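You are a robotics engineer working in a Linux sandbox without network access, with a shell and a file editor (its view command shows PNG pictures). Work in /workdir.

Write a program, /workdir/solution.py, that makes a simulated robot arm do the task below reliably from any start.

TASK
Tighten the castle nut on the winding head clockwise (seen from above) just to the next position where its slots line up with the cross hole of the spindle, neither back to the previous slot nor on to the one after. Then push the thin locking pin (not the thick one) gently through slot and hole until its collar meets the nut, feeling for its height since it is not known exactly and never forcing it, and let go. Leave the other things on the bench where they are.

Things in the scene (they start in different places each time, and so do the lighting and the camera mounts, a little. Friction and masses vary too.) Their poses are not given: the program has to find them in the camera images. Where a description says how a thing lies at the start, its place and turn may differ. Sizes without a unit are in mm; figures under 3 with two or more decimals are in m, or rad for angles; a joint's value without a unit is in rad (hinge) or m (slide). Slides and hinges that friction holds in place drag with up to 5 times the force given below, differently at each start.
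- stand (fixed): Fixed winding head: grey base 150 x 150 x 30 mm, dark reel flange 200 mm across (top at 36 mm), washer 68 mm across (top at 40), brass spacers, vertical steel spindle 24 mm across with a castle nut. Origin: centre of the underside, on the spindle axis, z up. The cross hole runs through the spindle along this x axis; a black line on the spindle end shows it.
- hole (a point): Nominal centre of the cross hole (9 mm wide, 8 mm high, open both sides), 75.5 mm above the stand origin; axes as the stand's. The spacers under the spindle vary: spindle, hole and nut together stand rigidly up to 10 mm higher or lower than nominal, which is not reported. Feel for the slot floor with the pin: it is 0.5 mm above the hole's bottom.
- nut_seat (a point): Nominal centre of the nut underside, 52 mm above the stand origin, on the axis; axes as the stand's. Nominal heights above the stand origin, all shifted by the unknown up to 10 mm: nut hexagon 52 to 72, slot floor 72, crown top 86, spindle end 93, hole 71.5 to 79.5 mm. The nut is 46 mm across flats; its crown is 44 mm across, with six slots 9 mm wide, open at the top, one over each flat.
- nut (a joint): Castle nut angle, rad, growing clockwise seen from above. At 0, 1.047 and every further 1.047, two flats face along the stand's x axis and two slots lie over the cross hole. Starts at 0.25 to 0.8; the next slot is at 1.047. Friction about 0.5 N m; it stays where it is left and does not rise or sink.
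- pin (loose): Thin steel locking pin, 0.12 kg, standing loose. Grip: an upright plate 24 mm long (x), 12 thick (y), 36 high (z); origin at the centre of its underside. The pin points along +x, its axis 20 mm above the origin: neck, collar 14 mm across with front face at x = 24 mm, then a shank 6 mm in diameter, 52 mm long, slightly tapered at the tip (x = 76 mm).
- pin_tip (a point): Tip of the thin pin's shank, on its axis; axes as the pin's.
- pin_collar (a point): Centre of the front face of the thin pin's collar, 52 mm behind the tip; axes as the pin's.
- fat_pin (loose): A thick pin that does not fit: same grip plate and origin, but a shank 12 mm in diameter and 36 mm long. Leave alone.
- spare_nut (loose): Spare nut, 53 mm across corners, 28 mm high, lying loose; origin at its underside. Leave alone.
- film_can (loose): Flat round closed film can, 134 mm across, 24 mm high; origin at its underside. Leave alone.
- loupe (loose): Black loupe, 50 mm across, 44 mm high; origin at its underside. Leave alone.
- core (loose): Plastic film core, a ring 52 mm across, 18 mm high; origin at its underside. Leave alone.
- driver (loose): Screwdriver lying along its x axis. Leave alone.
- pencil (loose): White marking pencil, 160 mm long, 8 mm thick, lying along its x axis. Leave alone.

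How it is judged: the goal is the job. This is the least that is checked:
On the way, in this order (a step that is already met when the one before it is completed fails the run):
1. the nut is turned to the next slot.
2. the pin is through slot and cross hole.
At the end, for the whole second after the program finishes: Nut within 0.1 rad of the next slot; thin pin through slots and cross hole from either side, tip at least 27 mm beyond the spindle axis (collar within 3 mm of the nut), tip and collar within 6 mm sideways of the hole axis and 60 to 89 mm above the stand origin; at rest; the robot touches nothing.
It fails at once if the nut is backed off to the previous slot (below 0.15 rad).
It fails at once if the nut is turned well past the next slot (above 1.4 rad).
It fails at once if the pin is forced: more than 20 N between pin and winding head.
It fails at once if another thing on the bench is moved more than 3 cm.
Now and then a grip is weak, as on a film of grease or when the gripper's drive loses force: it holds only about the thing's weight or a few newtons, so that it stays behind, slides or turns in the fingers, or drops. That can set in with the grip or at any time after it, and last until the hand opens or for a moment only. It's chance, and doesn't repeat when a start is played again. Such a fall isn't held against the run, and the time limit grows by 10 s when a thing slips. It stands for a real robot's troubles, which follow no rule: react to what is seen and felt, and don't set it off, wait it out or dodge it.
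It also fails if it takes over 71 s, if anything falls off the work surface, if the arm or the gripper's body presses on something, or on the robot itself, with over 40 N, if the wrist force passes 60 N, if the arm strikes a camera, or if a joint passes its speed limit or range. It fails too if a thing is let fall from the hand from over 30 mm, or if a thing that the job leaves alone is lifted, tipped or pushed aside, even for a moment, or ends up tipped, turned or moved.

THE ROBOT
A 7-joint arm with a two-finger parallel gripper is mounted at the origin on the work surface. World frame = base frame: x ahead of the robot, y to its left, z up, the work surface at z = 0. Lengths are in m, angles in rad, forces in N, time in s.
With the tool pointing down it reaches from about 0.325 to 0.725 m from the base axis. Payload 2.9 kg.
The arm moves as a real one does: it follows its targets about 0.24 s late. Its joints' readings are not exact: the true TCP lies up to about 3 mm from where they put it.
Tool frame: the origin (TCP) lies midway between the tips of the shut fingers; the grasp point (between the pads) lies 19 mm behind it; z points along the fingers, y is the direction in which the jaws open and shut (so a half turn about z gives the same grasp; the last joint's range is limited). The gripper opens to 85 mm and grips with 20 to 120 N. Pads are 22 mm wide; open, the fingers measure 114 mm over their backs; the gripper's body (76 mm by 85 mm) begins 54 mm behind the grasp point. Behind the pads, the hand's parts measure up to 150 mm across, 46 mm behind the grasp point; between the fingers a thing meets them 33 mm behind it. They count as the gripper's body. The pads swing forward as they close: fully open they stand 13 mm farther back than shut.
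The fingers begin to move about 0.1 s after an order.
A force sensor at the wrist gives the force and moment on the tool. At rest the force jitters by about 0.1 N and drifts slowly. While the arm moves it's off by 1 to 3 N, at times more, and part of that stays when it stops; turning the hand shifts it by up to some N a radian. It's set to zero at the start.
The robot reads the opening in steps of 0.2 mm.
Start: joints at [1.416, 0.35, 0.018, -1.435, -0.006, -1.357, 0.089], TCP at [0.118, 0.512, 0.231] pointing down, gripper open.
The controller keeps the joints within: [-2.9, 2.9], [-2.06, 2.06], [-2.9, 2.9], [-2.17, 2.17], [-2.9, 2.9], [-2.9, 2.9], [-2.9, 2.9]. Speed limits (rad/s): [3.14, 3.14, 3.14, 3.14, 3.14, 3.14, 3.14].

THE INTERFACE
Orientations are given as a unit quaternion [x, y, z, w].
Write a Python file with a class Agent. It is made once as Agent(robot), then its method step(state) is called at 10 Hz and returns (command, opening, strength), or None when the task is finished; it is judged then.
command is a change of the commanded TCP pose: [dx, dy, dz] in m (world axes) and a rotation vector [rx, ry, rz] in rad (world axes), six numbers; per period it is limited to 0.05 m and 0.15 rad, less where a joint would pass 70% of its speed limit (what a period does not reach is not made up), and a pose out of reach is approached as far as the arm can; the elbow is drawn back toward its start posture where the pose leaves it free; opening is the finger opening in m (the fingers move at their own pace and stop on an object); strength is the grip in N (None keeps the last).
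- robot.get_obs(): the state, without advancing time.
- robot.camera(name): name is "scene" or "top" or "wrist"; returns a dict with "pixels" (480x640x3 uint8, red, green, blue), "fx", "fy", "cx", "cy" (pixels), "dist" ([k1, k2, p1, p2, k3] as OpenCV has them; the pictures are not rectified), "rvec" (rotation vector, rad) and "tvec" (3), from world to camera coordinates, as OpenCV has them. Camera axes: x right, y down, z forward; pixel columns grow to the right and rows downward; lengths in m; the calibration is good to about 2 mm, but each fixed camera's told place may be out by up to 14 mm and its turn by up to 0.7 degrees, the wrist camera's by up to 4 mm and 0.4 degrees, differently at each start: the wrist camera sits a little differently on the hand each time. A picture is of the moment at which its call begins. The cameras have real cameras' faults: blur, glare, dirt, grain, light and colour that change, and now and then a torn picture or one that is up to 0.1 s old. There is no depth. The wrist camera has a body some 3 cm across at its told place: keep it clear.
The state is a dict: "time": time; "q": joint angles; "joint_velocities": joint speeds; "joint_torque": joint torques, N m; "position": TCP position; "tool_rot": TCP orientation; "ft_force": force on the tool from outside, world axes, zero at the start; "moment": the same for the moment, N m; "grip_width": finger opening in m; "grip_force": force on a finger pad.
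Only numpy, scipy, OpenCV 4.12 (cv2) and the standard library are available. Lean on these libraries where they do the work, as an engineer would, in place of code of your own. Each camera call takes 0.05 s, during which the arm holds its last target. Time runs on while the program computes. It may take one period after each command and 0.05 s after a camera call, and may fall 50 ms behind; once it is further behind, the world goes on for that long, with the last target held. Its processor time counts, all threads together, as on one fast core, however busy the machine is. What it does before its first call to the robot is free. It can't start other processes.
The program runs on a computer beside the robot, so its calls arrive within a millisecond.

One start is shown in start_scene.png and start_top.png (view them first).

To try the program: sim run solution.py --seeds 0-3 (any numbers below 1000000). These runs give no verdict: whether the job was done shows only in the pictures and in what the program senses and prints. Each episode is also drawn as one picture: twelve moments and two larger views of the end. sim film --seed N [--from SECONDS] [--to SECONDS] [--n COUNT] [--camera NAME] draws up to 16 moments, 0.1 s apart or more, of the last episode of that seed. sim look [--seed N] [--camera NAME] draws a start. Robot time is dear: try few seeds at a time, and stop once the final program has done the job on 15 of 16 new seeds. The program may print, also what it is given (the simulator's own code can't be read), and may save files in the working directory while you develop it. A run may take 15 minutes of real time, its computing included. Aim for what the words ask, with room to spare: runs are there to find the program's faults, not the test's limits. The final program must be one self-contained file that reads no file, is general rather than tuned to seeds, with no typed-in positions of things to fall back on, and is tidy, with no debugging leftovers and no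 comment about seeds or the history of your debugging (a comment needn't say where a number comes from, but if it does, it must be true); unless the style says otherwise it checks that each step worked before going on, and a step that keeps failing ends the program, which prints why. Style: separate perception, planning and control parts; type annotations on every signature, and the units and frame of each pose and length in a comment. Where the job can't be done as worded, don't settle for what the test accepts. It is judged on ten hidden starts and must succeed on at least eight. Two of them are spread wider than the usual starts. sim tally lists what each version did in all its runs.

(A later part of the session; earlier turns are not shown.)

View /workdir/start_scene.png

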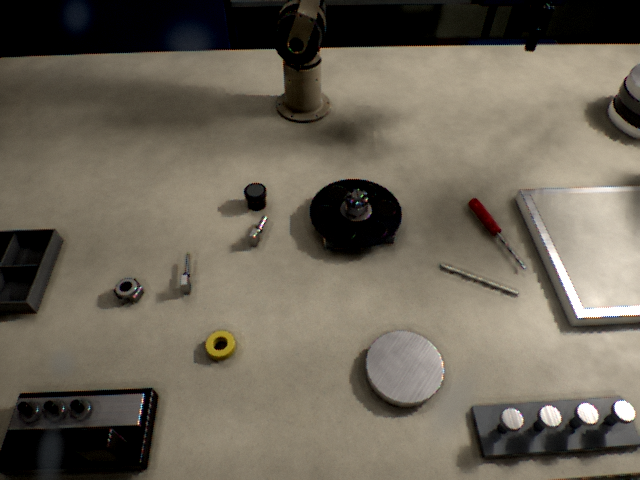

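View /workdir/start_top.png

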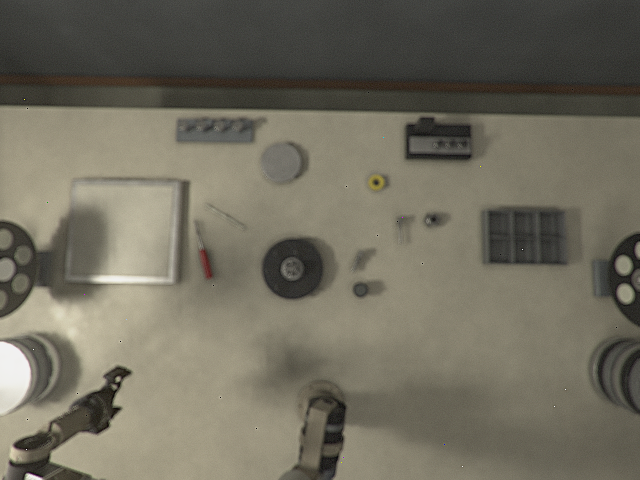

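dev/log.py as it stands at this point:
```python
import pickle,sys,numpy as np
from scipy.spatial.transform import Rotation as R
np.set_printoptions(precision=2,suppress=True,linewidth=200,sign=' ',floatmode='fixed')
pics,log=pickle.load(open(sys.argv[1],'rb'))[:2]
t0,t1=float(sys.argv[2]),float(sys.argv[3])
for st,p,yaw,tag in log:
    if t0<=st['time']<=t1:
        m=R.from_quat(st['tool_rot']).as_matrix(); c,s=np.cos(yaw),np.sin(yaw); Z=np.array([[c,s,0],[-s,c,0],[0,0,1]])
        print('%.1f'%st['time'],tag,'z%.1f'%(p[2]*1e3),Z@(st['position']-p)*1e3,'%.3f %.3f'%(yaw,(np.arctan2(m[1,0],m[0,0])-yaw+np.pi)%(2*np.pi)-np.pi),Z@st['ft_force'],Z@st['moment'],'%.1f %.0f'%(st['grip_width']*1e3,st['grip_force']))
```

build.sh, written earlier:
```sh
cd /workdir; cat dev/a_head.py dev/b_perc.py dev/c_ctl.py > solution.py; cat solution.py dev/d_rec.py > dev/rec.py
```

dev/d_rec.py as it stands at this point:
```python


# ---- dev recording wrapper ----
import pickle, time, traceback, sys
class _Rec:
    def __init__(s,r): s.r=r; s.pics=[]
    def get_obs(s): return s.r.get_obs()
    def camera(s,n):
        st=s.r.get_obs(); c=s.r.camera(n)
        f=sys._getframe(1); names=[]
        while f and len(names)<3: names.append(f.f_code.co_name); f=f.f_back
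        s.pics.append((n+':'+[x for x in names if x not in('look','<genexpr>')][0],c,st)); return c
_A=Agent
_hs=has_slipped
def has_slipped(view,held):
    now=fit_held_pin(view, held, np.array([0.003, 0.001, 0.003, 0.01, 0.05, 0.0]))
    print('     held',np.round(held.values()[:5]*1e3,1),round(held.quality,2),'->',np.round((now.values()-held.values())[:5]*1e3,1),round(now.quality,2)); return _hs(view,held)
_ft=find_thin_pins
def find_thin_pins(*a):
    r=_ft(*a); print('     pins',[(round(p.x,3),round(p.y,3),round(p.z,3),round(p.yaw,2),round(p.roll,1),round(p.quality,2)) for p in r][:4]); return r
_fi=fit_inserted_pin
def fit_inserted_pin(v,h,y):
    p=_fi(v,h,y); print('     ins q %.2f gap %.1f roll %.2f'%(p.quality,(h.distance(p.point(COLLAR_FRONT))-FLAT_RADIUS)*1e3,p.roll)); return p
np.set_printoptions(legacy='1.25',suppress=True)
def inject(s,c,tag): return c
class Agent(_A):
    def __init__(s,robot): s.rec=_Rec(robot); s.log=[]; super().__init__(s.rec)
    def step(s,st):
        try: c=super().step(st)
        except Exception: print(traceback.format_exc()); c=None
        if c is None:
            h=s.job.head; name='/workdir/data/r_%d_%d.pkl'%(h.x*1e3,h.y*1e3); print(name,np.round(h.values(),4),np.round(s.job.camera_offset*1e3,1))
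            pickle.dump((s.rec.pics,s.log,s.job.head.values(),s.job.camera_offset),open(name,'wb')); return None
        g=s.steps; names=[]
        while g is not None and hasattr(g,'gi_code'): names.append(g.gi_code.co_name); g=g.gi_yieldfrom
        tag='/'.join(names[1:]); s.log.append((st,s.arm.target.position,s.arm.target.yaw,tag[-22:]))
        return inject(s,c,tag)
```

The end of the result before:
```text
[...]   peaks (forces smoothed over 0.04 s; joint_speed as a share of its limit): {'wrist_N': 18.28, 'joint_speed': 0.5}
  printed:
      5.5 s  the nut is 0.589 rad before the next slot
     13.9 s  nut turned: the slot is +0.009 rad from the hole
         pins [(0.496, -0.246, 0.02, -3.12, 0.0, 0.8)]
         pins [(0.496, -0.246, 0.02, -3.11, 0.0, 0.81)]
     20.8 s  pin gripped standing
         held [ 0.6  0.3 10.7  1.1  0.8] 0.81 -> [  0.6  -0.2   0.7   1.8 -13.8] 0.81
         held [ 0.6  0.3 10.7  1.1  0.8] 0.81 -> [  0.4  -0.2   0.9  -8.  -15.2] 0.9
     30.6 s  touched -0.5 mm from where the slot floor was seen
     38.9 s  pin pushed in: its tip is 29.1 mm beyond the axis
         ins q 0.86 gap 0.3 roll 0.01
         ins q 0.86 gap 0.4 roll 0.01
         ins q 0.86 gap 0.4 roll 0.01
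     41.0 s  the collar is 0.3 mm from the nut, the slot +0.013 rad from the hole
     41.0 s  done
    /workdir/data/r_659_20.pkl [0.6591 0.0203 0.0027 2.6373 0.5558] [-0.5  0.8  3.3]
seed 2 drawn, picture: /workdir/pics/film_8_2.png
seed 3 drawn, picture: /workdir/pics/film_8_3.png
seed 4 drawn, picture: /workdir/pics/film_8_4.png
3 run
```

```bash
cd /workdir; sed -i 's/^        if c is None:$/        if c is None or (st["time"]>70 and len(s.log)%10==0):/; s/; return None$/\n            if c is None: return None/' dev/d_rec.py; sh dev/build.sh; python3 - <<'E'
import pickle,glob,numpy as np
from scipy.spatial.transform import Rotation as R
np.set_printoptions(precision=3,suppress=True,linewidth=200,sign=' ',floatmode='fixed')
pics,log=pickle.load(open('data/r_545_99.pkl','rb'))[:2]
for st,p,y,t in log:
    m=R.from_quat(st['tool_rot']).as_matrix()
    if 15<st['time']<21: print('%.1f'%st['time'],t,st['q'],(st['position']-p)*1e3,'%.3f'%((np.arctan2(m[1,0],m[0,0])-y+np.pi)%(2*np.pi)-np.pi),m[2,:2])
E
python3 dev/log.py data/r_659_20.pkl 7 12 | awk 'NR%2';python3 dev/log.py data/r_659_20.pkl 26 39.5
```

View /workdir/pics/film_8_2.png

```text
15.1 ttle/come_to_rest/hold [-0.201  0.638 -0.197 -1.110  0.119 -1.408  1.594] [ 1.218 -0.546 -1.422] 0.000 [-0.001  0.003]
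15.2 ttle/come_to_rest/hold [-0.206  0.637 -0.186 -1.110  0.112 -1.408  1.598] [ 1.810 -0.649 -1.844] 0.001 [-0.000  0.004]
15.2 ttle/come_to_rest/hold [-0.212  0.633 -0.175 -1.112  0.105 -1.408  1.602] [ 1.564 -0.728 -0.855] 0.001 [-0.001  0.003]
15.3 ttle/come_to_rest/hold [-0.217  0.628 -0.165 -1.116  0.099 -1.408  1.605] [ 0.771 -0.640 -0.406] 0.001 [-0.001  0.004]
15.4 pin/travel/travel/move [-0.223  0.625 -0.155 -1.119  0.093 -1.408  1.609] [-3.971 -0.956  3.800] 0.065 [-0.001  0.004]
15.7 pin/travel/travel/move [-0.232  0.620 -0.138 -1.124  0.082 -1.405  1.617] [-12.507  -1.830  11.830] 0.193 [-0.001  0.002]
15.8 pin/travel/travel/move [-0.232  0.620 -0.136 -1.124  0.082 -1.404  1.642] [-20.411  -2.264  19.333] 0.300 [-0.002  0.001]
15.9 pin/travel/travel/move [-0.232  0.626 -0.136 -1.120  0.082 -1.405  1.704] [-27.895  -2.758  24.935] 0.369 [-0.000  0.004]
16.0 pin/travel/travel/move [-0.228  0.643 -0.139 -1.106  0.084 -1.402  1.799] [-30.499  -3.598  27.284] 0.406 [ 0.002  0.004]
16.1 pin/travel/travel/move [-0.221  0.666 -0.146 -1.087  0.091 -1.399  1.912] [-31.621  -3.718  28.353] 0.424 [ 0.002  0.004]
16.2 pin/travel/travel/move [-0.215  0.690 -0.154 -1.066  0.099 -1.396  2.035] [-32.134  -3.844  28.849] 0.432 [ 0.002  0.004]
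16.3 pin/travel/travel/move [-0.209  0.716 -0.161 -1.044  0.108 -1.393  2.162] [-32.329  -3.908  29.092] 0.436 [ 0.002  0.003]
16.4 pin/travel/travel/move [-0.203  0.742 -0.168 -1.020  0.116 -1.392  2.292] [-32.384  -3.961  29.221] 0.438 [ 0.002  0.003]
16.5 pin/travel/travel/move [-0.198  0.769 -0.175 -0.995  0.124 -1.391  2.424] [-32.370  -4.013  29.307] 0.438 [ 0.002  0.003]
16.6 pin/travel/travel/move [-0.193  0.796 -0.181 -0.968  0.132 -1.390  2.556] [-32.315  -4.081  29.381] 0.438 [ 0.002  0.002]
16.7 pin/travel/travel/move [-0.186  0.826 -0.196 -0.938  0.148 -1.390  2.683] [-27.609  -4.110  25.619] 0.374 [ 0.000  0.002]
16.8 pin/travel/travel/hold [-0.161  0.871 -0.271 -0.896  0.216 -1.396  2.779] [-19.872  -6.202  17.134] 0.248 [-0.003  0.006]
16.9 pin/travel/travel/move [-0.124  0.931 -0.399 -0.848  0.330 -1.418  2.837] [-16.407  -8.578  16.966] 0.142 [ 0.004  0.011]
17.0 pin/travel/travel/move [-0.094  0.978 -0.502 -0.812  0.423 -1.435  2.867] [-12.240  -8.036  29.257] 0.080 [ 0.005  0.010]
17.1 pin/travel/travel/move [-0.075  1.005 -0.562 -0.795  0.478 -1.440  2.881] [-8.232 -5.439 42.608] 0.053 [ 0.002  0.008]
17.2 pin/travel/travel/move [-0.061  1.023 -0.592 -0.793  0.509 -1.438  2.885] [-6.599 -0.756 43.451] 0.044 [ 0.006  0.009]
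17.3 ttle/come_to_rest/hold [-0.050  1.041 -0.606 -0.797  0.530 -1.415  2.884] [-1.039  1.836 32.356] 0.042 [-0.003  0.008]
17.4 ttle/come_to_rest/hold [-0.049  1.057 -0.613 -0.810  0.541 -1.394  2.880] [-1.922 -0.418 18.569] 0.036 [-0.001  0.006]
17.5 ttle/come_to_rest/hold [-0.049  1.067 -0.617 -0.819  0.547 -1.381  2.877] [-3.115 -2.405  9.470] 0.031 [ 0.001  0.006]
17.6 ttle/come_to_rest/hold [-0.050  1.071 -0.618 -0.824  0.551 -1.373  2.876] [-3.766 -3.913  5.013] 0.028 [ 0.002  0.005]
17.7 ttle/come_to_rest/hold [-0.050  1.074 -0.619 -0.826  0.552 -1.370  2.875] [-4.177 -4.893  2.885] 0.026 [ 0.002  0.005]
17.8 ttle/come_to_rest/hold [-0.051  1.075 -0.619 -0.827  0.553 -1.368  2.875] [-4.424 -5.409  1.848] 0.025 [ 0.002  0.005]
17.9 vel/travel/settle/move [-0.051  1.075 -0.620 -0.828  0.553 -1.367  2.874] [-2.267 -2.763  0.661] 0.012 [ 0.002  0.005]
18.0 vel/travel/settle/move [-0.050  1.076 -0.621 -0.828  0.555 -1.367  2.874] [-4.456 -5.181  1.074] 0.025 [ 0.002  0.005]
18.1 ttle/come_to_rest/hold [-0.044  1.081 -0.634 -0.828  0.566 -1.367  2.876] [-4.186 -3.763 -0.165] 0.021 [ 0.003  0.003]
18.2 ttle/come_to_rest/hold [-0.034  1.092 -0.658 -0.824  0.588 -1.371  2.880] [-3.656 -1.528 -1.928] 0.013 [ 0.004  0.002]
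18.3 ttle/come_to_rest/hold [-0.026  1.101 -0.678 -0.817  0.607 -1.377  2.882] [-1.516  1.337 -1.734] 0.010 [ 0.003  0.001]
18.4 ttle/come_to_rest/hold [-0.019  1.106 -0.690 -0.812  0.618 -1.380  2.884] [ 0.329  4.357 -1.323] 0.010 [ 0.002  0.001]
18.5 ttle/come_to_rest/hold [-0.014  1.108 -0.696 -0.809  0.624 -1.382  2.885] [ 1.768  7.367 -1.013] 0.013 [ 0.001  0.000]
18.6 vel/travel/settle/move [-0.014  1.109 -0.699 -0.808  0.627 -1.383  2.885] [ 0.948  3.444 -0.413] 0.005 [ 0.001  0.000]
18.7 vel/travel/settle/move [-0.017  1.110 -0.700 -0.807  0.628 -1.383  2.886] [ 1.194  4.623 -0.699] 0.007 [ 0.001 -0.000]
18.8 ttle/come_to_rest/hold [-0.020  1.110 -0.701 -0.806  0.629 -1.384  2.886] [ 0.735  2.779 -0.525] 0.004 [ 0.000  0.000]
18.9 ttle/come_to_rest/hold [-0.023  1.111 -0.703 -0.806  0.630 -1.384  2.886] [ 0.237  0.725 -0.247] 0.001 [ 0.000 -0.000]
19.0 ttle/come_to_rest/hold [-0.026  1.111 -0.704 -0.805  0.631 -1.385  2.886] [-0.422 -1.615 -0.015] -0.003 [-0.000 -0.000]
19.1 ttle/come_to_rest/hold [-0.029  1.111 -0.705 -0.805  0.632 -1.385  2.886] [-1.042 -3.648  0.104] -0.006 [-0.000 -0.000]
19.2 ttle/come_to_rest/hold [-0.031  1.111 -0.705 -0.804  0.632 -1.385  2.886] [-1.569 -5.307  0.155] -0.009 [-0.000 -0.000]
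19.3 ttle/come_to_rest/hold [-0.033  1.111 -0.705 -0.804  0.632 -1.385  2.886] [-1.993 -6.604  0.180] -0.011 [-0.000 -0.000]
19.4 ttle/come_to_rest/hold [-0.035  1.111 -0.705 -0.804  0.632 -1.385  2.886] [-2.310 -7.553  0.192] -0.012 [-0.000 -0.000]
19.5 vel/travel/settle/move [-0.034  1.111 -0.705 -0.804  0.632 -1.385  2.886] [-1.118 -3.672  0.110] -0.006 [-0.000 -0.000]
19.6 vel/travel/settle/move [-0.033  1.111 -0.705 -0.804  0.632 -1.385  2.886] [-1.930 -6.444  0.221] -0.010 [-0.000 -0.000]
7.0 tighten_nut/move z91.7 [ 1.06 -0.26 30.60] -0.435 0.001 [ 0.38  1.23  0.14] [ 0.04 -0.00 -0.01] 68.1 0
7.2 tighten_nut/move z64.5 [ 1.74 -0.02 46.13] -0.435 0.000 [-0.20  0.95  0.72] [ 0.04 -0.00 -0.01] 68.1 0
7.4 ttle/come_to_rest/hold z57.7 [ 1.16 -0.22 26.71] -0.435 0.000 [-0.15  1.05 -0.05] [ 0.04  0.01 -0.01] 68.1 0
7.6 ttle/come_to_rest/hold z57.7 [ 0.67 -0.53  7.31] -0.435 0.000 [-0.19  1.48  0.21] [ 0.04  0.00 -0.01] 68.1 0
7.8 ttle/come_to_rest/hold z57.7 [ 0.80 -0.50  1.99] -0.435 0.000 [ 0.19  1.35 -0.28] [ 0.05 -0.01 -0.01] 68.1 0
8.0 ttle/come_to_rest/hold z57.7 [ 0.64 -0.58  0.17] -0.435 0.000 [-0.31  1.60 -0.01] [ 0.05  0.00 -0.01] 68.1 0
8.2 n_nut/wrench/tare/hold z57.7 [ 0.36 -0.74 -1.22] -0.435 0.000 [ 0.05  1.22 -0.12] [ 0.04 -0.00 -0.01] 68.1 0
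8.4 n_nut/wrench/tare/hold z57.7 [ 0.09 -0.89 -2.39] -0.435 0.000 [-0.35  1.34 -0.06] [ 0.05 -0.00 -0.01] 68.1 0
8.6 tighten_nut/wrench z57.7 [ 0.07 -0.88 -2.33] -0.435 0.000 [-0.18  1.00 -0.33] [ 0.04 -0.00 -0.01] 68.1 0
8.8 tighten_nut/wrench z57.7 [ 0.44 -0.09 -0.55] -0.435 -0.000 [ 0.63  0.20 -1.91] [-0.06 -0.05 -0.13] 45.4 25
9.0 tighten_nut/wrench z57.0 [-0.09 -0.04  0.19] -0.435 -0.000 [ 1.05  2.04 -2.88] [ 0.33 -0.18 -0.14] 45.4 25
9.2 tighten_nut/wrench z57.7 [ 0.03  0.01 -0.01] -0.435 0.000 [-0.82  1.19  0.30] [ 0.29  0.14 -0.21] 43.3 120
9.4 tighten_nut/wrench z57.7 [ 0.02 -0.01  0.04] -0.477 0.042 [-0.70  1.45 -0.49] [ 0.37  0.13 -0.23] 43.3 120
9.6 tighten_nut/wrench z57.7 [ 0.03  0.03  0.06] -0.562 0.124 [-1.00  0.79 -0.69] [ 0.34  0.21  0.34] 43.3 120
9.8 tighten_nut/wrench z57.5 [-0.08  0.15  0.24] -0.646 0.153 [ 0.62 -1.04 -3.48] [ 0.37  0.11  0.97] 43.3 120
10.0 tighten_nut/wrench z57.2 [-0.22 -0.01  0.62] -0.730 0.160 [ 2.60  1.66 -9.14] [ 0.61 -0.28  0.97] 43.3 119
10.2 tighten_nut/wrench z56.8 [-0.39 -0.27  1.07] -0.814 0.162 [  4.86   5.54 -15.22] [ 0.90 -0.78  0.97] 43.3 118
10.4 tighten_nut/wrench z56.7 [-0.39 -0.33  1.15] -0.898 0.162 [  4.31   5.93 -14.95] [ 0.86 -0.73  0.97] 43.3 118
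10.6 tighten_nut/wrench z56.7 [-0.36 -0.27  1.11] -0.982 0.163 [  3.24   4.29 -13.01] [ 0.50 -0.42  0.97] 43.3 118
10.8 tighten_nut/wrench z56.7 [-0.37 -0.28  1.13] -1.025 0.121 [  3.03   4.06 -12.13] [ 0.31 -0.34  0.97] 43.3 118
11.0 tighten_nut/wrench z56.7 [-0.34 -0.28  1.17] -1.025 0.051 [  2.20   3.81 -11.54] [ 0.16 -0.31  0.96] 43.3 118
11.2 tighten_nut/wrench z56.7 [-0.25 -0.11  1.07] -1.025 0.016 [ 0.53  0.98 -8.93] [ 0.11 -0.01  0.95] 43.3 119
11.4 tighten_nut/wrench z56.9 [-0.21 -0.08  0.85] -1.025 0.003 [-0.20  0.53 -4.67] [-0.00 -0.02  0.94] 43.3 119
11.6 tighten_nut/wrench z57.2 [-0.03  0.11  0.44] -1.025 0.002 [-3.16 -2.46  2.18] [-0.28  0.52  0.94] 43.3 120
11.8 ghten_nut/release/hold z57.2 [ 0.02  0.19  0.36] -1.025 0.001 [-6.75 -7.30  9.41] [-1.10  1.18  0.94] 43.3 121
12.0 nut/travel/travel/move z68.6 [  3.36   0.50 -11.84] -1.025 -0.013 [-0.27  1.02  0.76] [ 0.03  0.03 -0.02] 67.9 0
26.1 t_pin/measure_nut/hold z88.0 [ 0.49 -0.64  0.09] -0.495 0.001 [-0.29  1.26 -1.18] [ 0.05  0.02 -0.02] 10.8 71
26.2 n/feel_floor/tare/hold z88.0 [ 0.61 -0.57  0.18] -0.495 0.000 [-0.26  1.23 -1.24] [ 0.04  0.01 -0.01] 10.8 71
26.4 n/feel_floor/tare/hold z88.0 [ 0.66 -0.53  0.22] -0.495 0.000 [-0.28  1.30 -1.32] [ 0.05  0.01 -0.01] 10.8 71
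26.4 n/feel_floor/tare/hold z88.0 [ 0.68 -0.52  0.24] -0.495 0.000 [-0.28  1.19 -1.32] [ 0.04  0.01 -0.02] 10.8 71
26.6 insert_pin/feel_floor z87.1 [ 0.32 -0.54  1.14] -0.495 0.000 [-0.30  1.22 -1.26] [ 0.04  0.01 -0.02] 10.8 71
26.6 insert_pin/feel_floor z86.2 [ 0.08 -0.49  2.03] -0.495 0.001 [-0.20  1.22 -1.28] [ 0.04  0.01 -0.02] 10.8 71
26.8 insert_pin/feel_floor z85.3 [-0.25 -0.01  2.65] -0.495 0.001 [-0.10  1.22 -1.33] [ 0.04  0.02 -0.01] 10.8 71
26.9 insert_pin/feel_floor z84.4 [-0.91  1.28  2.93] -0.495 0.003 [-0.32  1.20 -1.36] [ 0.03  0.01 -0.01] 10.8 71
26.9 insert_pin/feel_floor z83.5 [-1.71  3.10  3.02] -0.495 0.006 [-0.30  1.09 -1.26] [ 0.04  0.00 -0.01] 10.8 71
27.1 insert_pin/feel_floor z82.6 [-1.57  2.84  3.13] -0.495 0.005 [-0.58  1.29 -1.10] [ 0.05  0.02 -0.01] 10.8 71
27.1 insert_pin/feel_floor z81.7 [-0.65  1.24  3.20] -0.495 0.002 [-0.65  1.42 -1.28] [ 0.04  0.01 -0.02] 10.8 71
27.2 insert_pin/feel_floor z80.8 [-0.17  0.21  3.23] -0.495 0.001 [-0.21  1.26 -0.96] [ 0.04  0.01 -0.01] 10.8 71
27.4 insert_pin/feel_floor z79.9 [-0.00 -0.36  3.25] -0.495 0.000 [-0.03  1.36 -0.98] [ 0.04  0.02 -0.02] 10.8 71
27.4 insert_pin/feel_floor z79.0 [-0.03 -0.54  3.26] -0.495 0.000 [-0.17  1.10 -1.21] [ 0.04  0.02 -0.01] 10.8 71
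27.6 insert_pin/feel_floor z78.1 [-0.05 -0.65  3.27] -0.495 0.000 [-0.25  1.22 -1.02] [ 0.03  0.02 -0.01] 10.8 71
27.6 insert_pin/feel_floor z77.2 [-0.07 -0.69  3.27] -0.495 0.000 [-0.50  0.91 -1.21] [ 0.03  0.01 -0.01] 10.8 71
27.8 insert_pin/feel_floor z76.3 [-0.08 -0.70  3.28] -0.495 0.000 [-0.22  0.95 -1.07] [ 0.04  0.01 -0.01] 10.8 71
27.9 insert_pin/feel_floor z75.4 [-0.08 -0.70  3.27] -0.495 0.001 [-0.01  0.96 -1.09] [ 0.03  0.02 -0.02] 10.8 71
27.9 insert_pin/feel_floor z74.5 [-0.08 -0.69  3.28] -0.495 0.000 [-0.25  1.05 -1.08] [ 0.04  0.02 -0.01] 10.8 71
28.1 insert_pin/feel_floor z73.6 [-0.07 -0.67  3.28] -0.495 0.000 [-0.33  1.09 -1.47] [ 0.04  0.02 -0.01] 10.8 71
28.1 insert_pin/feel_floor z72.7 [-0.07 -0.66  3.28] -0.495 0.000 [-0.34  1.26 -1.52] [ 0.03  0.01 -0.02] 10.8 71
28.2 insert_pin/feel_floor z71.8 [-0.07 -0.65  3.28] -0.495 0.000 [-0.23  1.01 -1.35] [ 0.04  0.01 -0.01] 10.8 71
28.4 insert_pin/feel_floor z70.9 [-0.07 -0.63  3.28] -0.495 0.000 [-0.06  0.75 -1.21] [ 0.03  0.02 -0.01] 10.8 71
28.4 insert_pin/feel_floor z70.0 [-0.06 -0.61  3.28] -0.495 0.000 [-0.11  1.25 -1.18] [ 0.03  0.01 -0.00] 10.8 71
28.6 insert_pin/feel_floor z69.8 [-0.06 -0.60  2.63] -0.495 0.000 [-0.17  1.01 -1.15] [ 0.03  0.01 -0.01] 10.8 71
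28.6 insert_pin/feel_floor z69.5 [ 0.10 -0.59  1.99] -0.495 0.000 [-0.23  0.84 -1.02] [ 0.03  0.01 -0.01] 10.8 71
28.8 insert_pin/feel_floor z69.3 [ 0.24 -0.58  1.53] -0.495 0.000 [-0.00  1.07 -1.13] [ 0.04  0.01 -0.01] 10.8 71
28.9 insert_pin/feel_floor z69.0 [ 0.37 -0.57  1.30] -0.495 0.000 [-0.17  1.01 -1.39] [ 0.03  0.01 -0.01] 10.8 71
28.9 insert_pin/feel_floor z68.8 [ 0.44 -0.56  1.20] -0.495 0.000 [-0.35  1.03 -1.11] [ 0.03  0.01 -0.01] 10.8 71
29.1 insert_pin/feel_floor z68.5 [ 0.46 -0.53  1.16] -0.495 0.000 [-0.33  1.06 -1.14] [ 0.04  0.01 -0.02] 10.8 71
29.1 insert_pin/feel_floor z68.3 [ 0.48 -0.53  1.13] -0.495 0.000 [-0.40  1.35 -1.32] [ 0.04  0.02 -0.01] 10.8 71
29.2 insert_pin/feel_floor z68.0 [ 0.48 -0.51  1.12] -0.495 0.000 [-0.42  1.02 -1.38] [ 0.04  0.02 -0.01] 10.8 71
29.4 insert_pin/feel_floor z67.8 [ 0.48 -0.51  1.11] -0.495 0.000 [-0.35  1.02 -1.34] [ 0.04  0.02 -0.01] 10.8 71
29.4 insert_pin/feel_floor z67.5 [ 0.48 -0.51  1.10] -0.495 0.000 [-0.23  1.21 -1.24] [ 0.04  0.02 -0.01] 10.8 71
29.6 insert_pin/feel_floor z67.3 [ 0.49 -0.51  1.11] -0.495 0.000 [-0.23  1.01 -1.34] [ 0.04  0.02 -0.01] 10.8 71
29.6 insert_pin/feel_floor z67.0 [ 0.49 -0.50  1.10] -0.495 0.000 [-0.35  1.19 -1.46] [ 0.04  0.01 -0.01] 10.8 71
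29.8 insert_pin/feel_floor z66.8 [ 0.51 -0.50  1.10] -0.495 0.000 [-0.24  0.91 -1.45] [ 0.03  0.01 -0.01] 10.8 71
29.9 insert_pin/feel_floor z66.5 [ 0.57 -0.50  1.10] -0.495 0.000 [-0.24  1.04 -1.37] [ 0.03  0.01 -0.01] 10.8 71
29.9 insert_pin/feel_floor z66.3 [ 0.63 -0.50  1.10] -0.495 0.000 [-0.27  0.93 -1.36] [ 0.03  0.01 -0.01] 10.8 71
30.1 insert_pin/feel_floor z66.0 [ 0.66 -0.50  1.10] -0.495 0.000 [-0.19  0.98 -1.37] [ 0.03  0.01 -0.01] 10.8 71
30.1 insert_pin/feel_floor z65.8 [ 0.68 -0.49  1.10] -0.495 0.000 [-0.36  1.03 -1.34] [ 0.04  0.01 -0.01] 10.8 71
30.2 insert_pin/feel_floor z65.5 [ 0.71 -0.49  1.12] -0.495 0.000 [-0.33  1.11 -1.16] [ 0.03 -0.01 -0.01] 10.8 71
30.4 insert_pin/feel_floor z65.3 [ 0.86 -0.43  1.27] -0.495 0.000 [-0.32  1.23 -0.73] [ 0.04 -0.04 -0.01] 10.8 71
30.4 insert_pin/feel_floor z66.8 [ 0.98 -0.39 -0.39] -0.495 0.000 [-0.15  1.22 -0.12] [ 0.04 -0.09 -0.02] 10.8 71
30.6 insert_pin/push z66.9 [ 0.77 -0.35 -0.58] -0.495 0.000 [-0.29  1.29  0.56] [ 0.03 -0.13 -0.02] 10.8 71
30.6 insert_pin/push z67.0 [ 0.46 -0.28 -0.55] -0.495 0.000 [-0.31  1.27 -0.00] [ 0.05 -0.09 -0.02] 10.8 71
30.8 insert_pin/push z67.0 [ 0.19 -0.11 -0.41] -0.495 0.000 [-0.27  1.27 -0.90] [ 0.05 -0.02 -0.01] 10.8 71
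30.9 insert_pin/push z67.0 [ 0.19  0.03 -0.21] -0.495 0.000 [-0.40  1.30 -1.31] [ 0.04  0.01 -0.01] 10.8 71
30.9 insert_pin/push z67.0 [-0.02 -0.16 -0.17] -0.495 0.000 [-0.25  1.31 -1.48] [ 0.04  0.01 -0.01] 10.8 71
31.1 insert_pin/push z67.0 [-0.12 -0.29 -0.03] -0.495 0.000 [-0.26  1.16 -1.51] [ 0.04  0.01 -0.02] 10.8 71
31.1 insert_pin/push z67.0 [-0.19 -0.36  0.09] -0.495 0.000 [-0.28  1.25 -1.44] [ 0.04  0.01 -0.01] 10.8 71
31.2 insert_pin/push z67.0 [-0.23 -0.40  0.17] -0.495 0.000 [-0.14  1.09 -1.37] [ 0.04  0.01 -0.01] 10.8 71
31.4 insert_pin/push z67.0 [-0.26 -0.43  0.21] -0.495 0.000 [-0.22  1.11 -1.47] [ 0.04  0.02 -0.02] 10.8 71
31.4 insert_pin/push z67.0 [-0.27 -0.45  0.23] -0.495 0.000 [-0.43  1.11 -1.50] [ 0.04  0.01 -0.02] 10.8 71
31.6 insert_pin/push z67.0 [-0.29 -0.47  0.25] -0.495 0.000 [-0.24  0.96 -1.42] [ 0.03  0.02 -0.01] 10.8 71
31.6 insert_pin/push z67.0 [-0.29 -0.47  0.26] -0.495 0.000 [-0.48  1.01 -1.28] [ 0.04  0.01 -0.01] 10.8 71
31.8 insert_pin/push z67.0 [-0.30 -0.47  0.26] -0.495 0.000 [-0.31  1.04 -1.46] [ 0.03  0.01 -0.01] 10.8 71
31.9 insert_pin/push z67.0 [-0.30 -0.48  0.26] -0.495 0.000 [-0.17  1.03 -1.37] [ 0.04  0.01 -0.01] 10.8 71
31.9 insert_pin/push z67.0 [-0.31 -0.49  0.26] -0.495 0.000 [-0.10  0.97 -1.39] [ 0.04  0.01 -0.02] 10.8 71
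32.0 insert_pin/push z67.0 [-0.30 -0.49  0.27] -0.495 0.000 [-0.18  0.98 -1.29] [ 0.04  0.01 -0.01] 10.8 71
32.1 insert_pin/push z67.0 [-0.31 -0.49  0.26] -0.495 0.000 [-0.35  0.99 -1.59] [ 0.03  0.02 -0.01] 10.8 71
32.2 insert_pin/push z67.0 [-0.31 -0.49  0.27] -0.495 0.000 [-0.26  0.91 -1.43] [ 0.04  0.01 -0.01] 10.8 71
32.4 insert_pin/push z67.0 [-0.31 -0.49  0.26] -0.495 0.000 [-0.19  1.00 -1.41] [ 0.04  0.02 -0.01] 10.8 71
32.5 insert_pin/push z67.0 [-0.31 -0.49  0.26] -0.495 0.000 [-0.40  1.07 -1.68] [ 0.04  0.02 -0.01] 10.8 71
32.5 insert_pin/push z67.0 [-0.31 -0.48  0.26] -0.495 0.000 [-0.47  0.92 -1.53] [ 0.04  0.01 -0.01] 10.8 71
32.6 insert_pin/push z67.0 [-0.31 -0.49  0.26] -0.495 0.000 [-0.45  1.06 -1.48] [ 0.04  0.01 -0.01] 10.8 71
32.8 insert_pin/push z67.0 [-0.81 -0.49  0.26] -0.495 0.000 [-0.27  1.18 -1.29] [ 0.04  0.01 -0.02] 10.8 71
32.9 insert_pin/push z67.0 [-1.30 -0.48  0.26] -0.495 0.000 [-0.52  1.03 -1.38] [ 0.03  0.02 -0.01] 10.8 71
33.0 insert_pin/push z67.0 [-1.70 -0.39  0.27] -0.495 0.001 [-0.42  0.76 -1.48] [ 0.03  0.02 -0.01] 10.8 71
33.0 insert_pin/push z67.0 [-2.02 -0.19  0.26] -0.495 0.001 [-0.26  0.88 -1.42] [ 0.04  0.02 -0.01] 10.8 71
33.1 insert_pin/push z67.0 [-2.29  0.09  0.26] -0.495 0.002 [-0.32  1.06 -1.41] [ 0.04  0.01 -0.01] 10.8 71
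33.2 insert_pin/push z67.0 [-2.55  0.39  0.26] -0.495 0.002 [-0.04  1.01 -1.27] [ 0.04  0.02 -0.01] 10.8 71
33.4 insert_pin/push z67.0 [-2.75  0.68  0.26] -0.495 0.003 [-0.23  1.17 -1.28] [ 0.05  0.02 -0.01] 10.8 71
33.5 insert_pin/push z67.0 [-2.69  0.57  0.26] -0.495 0.002 [-0.20  1.03 -1.33] [ 0.05  0.01 -0.01] 10.8 71
33.5 insert_pin/push z67.0 [-2.41  0.14  0.26] -0.495 0.002 [-0.43  1.26 -1.44] [ 0.04  0.01 -0.01] 10.8 71
33.6 insert_pin/push z67.0 [-2.20 -0.17  0.26] -0.495 0.001 [-0.28  1.15 -1.32] [ 0.03  0.01 -0.01] 10.8 71
33.8 insert_pin/push z67.0 [-2.07 -0.36  0.26] -0.495 0.001 [-0.24  1.21 -1.21] [ 0.04  0.01 -0.01] 10.8 71
33.9 insert_pin/push z67.0 [-2.01 -0.46  0.26] -0.495 0.000 [-0.10  1.42 -1.42] [ 0.04  0.01 -0.01] 10.8 71
34.0 insert_pin/push z67.0 [-1.99 -0.50  0.25] -0.495 0.000 [-0.13  0.99 -1.34] [ 0.04  0.01 -0.01] 10.8 71
34.0 insert_pin/push z67.0 [-1.99 -0.51  0.25] -0.495 0.000 [-0.19  1.29 -1.50] [ 0.04  0.02 -0.01] 10.8 71
34.1 insert_pin/push z67.0 [-1.99 -0.51  0.25] -0.495 0.000 [-0.21  1.06 -1.60] [ 0.04  0.02 -0.01] 10.8 71
34.2 insert_pin/push z67.0 [-2.00 -0.52  0.25] -0.495 0.000 [-0.35  1.16 -1.29] [ 0.04  0.01 -0.02] 10.8 71
34.4 insert_pin/push z67.0 [-2.00 -0.53  0.25] -0.495 -0.000 [-0.18  0.89 -1.48] [ 0.03  0.01 -0.01] 10.8 71
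34.5 insert_pin/push z66.9 [-2.00 -0.56  0.26] -0.495 -0.000 [-0.22  0.95 -1.76] [ 0.03  0.02 -0.02] 10.8 71
34.5 insert_pin/push z66.9 [-1.99 -0.59  0.26] -0.495 -0.000 [-0.28  0.99 -1.30] [ 0.04  0.02 -0.01] 10.8 71
34.6 insert_pin/push z66.9 [-1.98 -0.63  0.25] -0.495 -0.000 [-0.22  1.17 -1.33] [ 0.04  0.01 -0.01] 10.8 71
34.8 insert_pin/push z66.9 [-1.97 -0.67  0.26] -0.495 -0.001 [-0.30  1.09 -1.54] [ 0.04  0.02 -0.01] 10.8 71
34.9 insert_pin/push z66.9 [-1.95 -0.73  0.26] -0.495 -0.001 [-0.23  1.13 -1.72] [ 0.03  0.01 -0.01] 10.8 71
35.0 insert_pin/push z66.9 [-1.94 -0.79  0.26] -0.495 -0.001 [-0.18  1.15 -1.43] [ 0.04  0.01 -0.01] 10.8 71
35.0 insert_pin/push z66.9 [-1.91 -0.86  0.26] -0.495 -0.001 [-0.15  1.11 -1.42] [ 0.04  0.01 -0.01] 10.8 71
35.1 insert_pin/push z66.9 [-1.90 -0.92  0.26] -0.495 -0.002 [-0.41  1.09 -1.31] [ 0.04  0.01 -0.01] 10.8 71
35.2 insert_pin/push z66.9 [-1.87 -1.00  0.27] -0.495 -0.002 [-0.08  1.09 -1.30] [ 0.04  0.01 -0.01] 10.8 71
35.4 insert_pin/push z66.9 [-2.02 -0.73  0.23] -0.495 -0.002 [-0.48  1.19 -1.79] [ 0.06  0.03 -0.01] 10.8 71
35.5 insert_pin/push z66.9 [-1.97 -0.64  0.26] -0.495 -0.000 [-0.26  0.99 -1.26] [ 0.04  0.00 -0.01] 10.8 71
35.5 insert_pin/push z66.9 [-1.98 -0.57  0.26] -0.495 -0.000 [-0.36  1.03 -1.36] [ 0.03  0.02 -0.01] 10.8 71
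35.6 insert_pin/push z66.9 [-1.99 -0.53  0.26] -0.495 0.000 [-0.30  1.01 -1.34] [ 0.03  0.01 -0.02] 10.8 71
35.8 insert_pin/push z66.9 [-2.00 -0.51  0.25] -0.495 0.000 [-0.36  1.20 -1.38] [ 0.04  0.01 -0.01] 10.8 71
35.9 insert_pin/push z66.9 [-1.99 -0.50  0.26] -0.495 0.000 [-0.22  1.00 -1.36] [ 0.03  0.01 -0.01] 10.8 71
36.0 insert_pin/push z66.9 [-1.99 -0.49  0.25] -0.495 0.000 [-0.08  0.89 -1.35] [ 0.04  0.02 -0.01] 10.8 71
36.0 insert_pin/push z66.9 [-1.99 -0.49  0.26] -0.495 0.000 [-0.24  1.17 -1.43] [ 0.04  0.01 -0.01] 10.8 71
36.1 insert_pin/push z66.9 [-1.99 -0.49  0.26] -0.495 0.000 [-0.20  1.23 -1.42] [ 0.04  0.01 -0.02] 10.8 71
36.2 insert_pin/push z66.9 [-1.99 -0.49  0.26] -0.495 0.000 [-0.02  1.33 -1.38] [ 0.05  0.01 -0.01] 10.8 71
36.4 insert_pin/push z66.9 [-1.99 -0.49  0.26] -0.495 0.000 [-0.30  1.31 -1.29] [ 0.03  0.01 -0.01] 10.8 71
36.5 insert_pin/push z66.9 [-1.99 -0.49  0.26] -0.495 0.000 [-0.26  1.20 -1.42] [ 0.03  0.00 -0.01] 10.8 71
36.5 insert_pin/push z66.9 [-1.99 -0.49  0.26] -0.495 0.000 [-0.21  1.21 -1.41] [ 0.04  0.01 -0.01] 10.8 71
36.6 insert_pin/push z66.9 [-1.98 -0.49  0.26] -0.495 0.000 [-0.15  1.16 -1.16] [ 0.04  0.01 -0.01] 10.8 71
36.8 insert_pin/push z66.9 [-1.99 -0.50  0.26] -0.495 0.000 [-0.04  1.19 -1.43] [ 0.04  0.01 -0.01] 10.8 71
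36.9 insert_pin/push z66.9 [-1.99 -0.49  0.26] -0.495 0.000 [-0.07  1.17 -1.58] [ 0.04  0.01 -0.01] 10.8 71
37.0 insert_pin/push z66.9 [-1.99 -0.49  0.26] -0.495 0.000 [-0.22  1.16 -1.32] [ 0.04  0.01 -0.01] 10.8 71
37.0 insert_pin/push z66.9 [-1.99 -0.49  0.26] -0.495 0.000 [-0.09  1.25 -1.65] [ 0.04  0.00 -0.01] 10.8 71
37.1 insert_pin/push z66.9 [-1.99 -0.49  0.26] -0.495 0.000 [-0.10  1.27 -1.66] [ 0.04  0.01 -0.01] 10.8 71
37.2 insert_pin/push z66.9 [-1.48 -0.49  0.26] -0.495 0.000 [-0.35  0.99 -1.52] [ 0.04  0.01 -0.01] 10.8 71
37.4 insert_pin/push z66.9 [-0.99 -0.49  0.26] -0.495 0.000 [-0.33  1.10 -1.55] [ 0.04  0.01 -0.02] 10.8 71
37.5 insert_pin/push z66.9 [-0.64 -0.51  0.25] -0.495 0.000 [-0.33  1.34 -1.52] [ 0.05  0.01 -0.02] 10.8 71
37.5 insert_pin/push z66.9 [-0.47 -0.50  0.26] -0.495 0.000 [-0.16  1.16 -1.56] [ 0.04  0.01 -0.01] 10.8 71
37.6 insert_pin/push z66.9 [-0.39 -0.49  0.26] -0.495 0.000 [-0.10  1.27 -1.48] [ 0.04  0.01 -0.01] 10.8 71
37.8 insert_pin/push z66.9 [-0.35 -0.48  0.26] -0.495 0.000 [-0.05  1.27 -1.43] [ 0.04  0.01 -0.01] 10.8 71
37.9 insert_pin/push z66.9 [-0.33 -0.48  0.27] -0.495 0.000 [-0.14  1.09 -1.46] [ 0.04  0.01 -0.01] 10.8 71
38.0 insert_pin/push z66.9 [-0.50 -0.51  0.23] -0.495 0.000 [-0.43  1.16 -1.55] [ 0.04  0.05 -0.02] 10.8 71
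38.0 insert_pin/push z66.9 [-0.81 -0.59  0.22] -0.495 0.000 [-0.46  1.21 -1.58] [ 0.05  0.06 -0.01] 10.8 71
38.1 insert_pin/push z66.9 [-1.11 -0.72  0.22] -0.495 0.000 [-0.54  1.01 -1.50] [ 0.05  0.06 -0.02] 10.8 71
38.2 insert_pin/push z66.9 [-1.38 -0.71  0.10] -0.495 -0.003 [-1.37  0.86 -1.43] [ 0.03  0.23 -0.01] 10.8 71
38.4 insert_pin/push z66.9 [-1.65 -0.17  0.04] -0.495 -0.004 [-2.09  1.17 -1.40] [ 0.05  0.39 -0.02] 10.8 71
38.5 insert_pin/push z66.9 [ 0.30 -0.03 -0.11] -0.495 -0.004 [-4.03  0.93 -0.55] [ 0.02  0.70 -0.02] 10.8 71
38.5 insert_pin/push/hold z66.9 [ 0.34  0.09 -0.14] -0.495 -0.004 [-5.89  0.62  0.33] [-0.03  1.00 -0.03] 10.8 71
38.6 insert_pin/push/hold z66.9 [ 0.34  0.10 -0.13] -0.495 -0.004 [-5.79  0.54  0.11] [-0.03  1.01 -0.03] 10.8 71
38.8 insert_pin/push/hold z66.9 [ 0.33  0.11 -0.13] -0.495 -0.004 [-5.88  0.74  0.03] [-0.06  0.99 -0.03] 10.8 71
38.9 nsert_pin/release/hold z66.9 [ 0.34  0.10 -0.13] -0.495 -0.004 [-5.85  0.56  0.14] [-0.05  1.00 -0.03] 10.8 71
39.0 nsert_pin/release/hold z66.9 [ 0.34  0.10 -0.13] -0.495 -0.004 [-5.91  0.55  0.15] [-0.03  1.00 -0.02] 10.8 71
39.0 nsert_pin/release/hold z66.9 [ 2.87 -0.36  0.28] -0.495 -0.004 [-0.29  0.56  0.91] [ 0.01  0.01 -0.01] 24.0 0
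39.1 ted/travel/travel/move z76.7 [ 3.48 -1.40 -9.44] -0.495 -0.005 [ 0.24  1.27  0.60] [ 0.04 -0.01 -0.01] 27.0 0
39.2 ted/travel/travel/move z96.3 [  3.85  -2.02 -29.02] -0.495 -0.005 [-0.15  1.29  0.43] [ 0.04 -0.01 -0.01] 27.0 0
39.4 ted/travel/travel/move z115.9 [  2.96  -3.00 -48.35] -0.495 -0.005 [ 0.04  1.44 -0.74] [ 0.05 -0.01 -0.01] 27.0 0
39.5 ted/travel/travel/move z125.7 [  0.69  -5.16 -50.23] -0.495 -0.005 [-0.68  0.60 -1.27] [ 0.03  0.02 -0.01] 27.0 0
```

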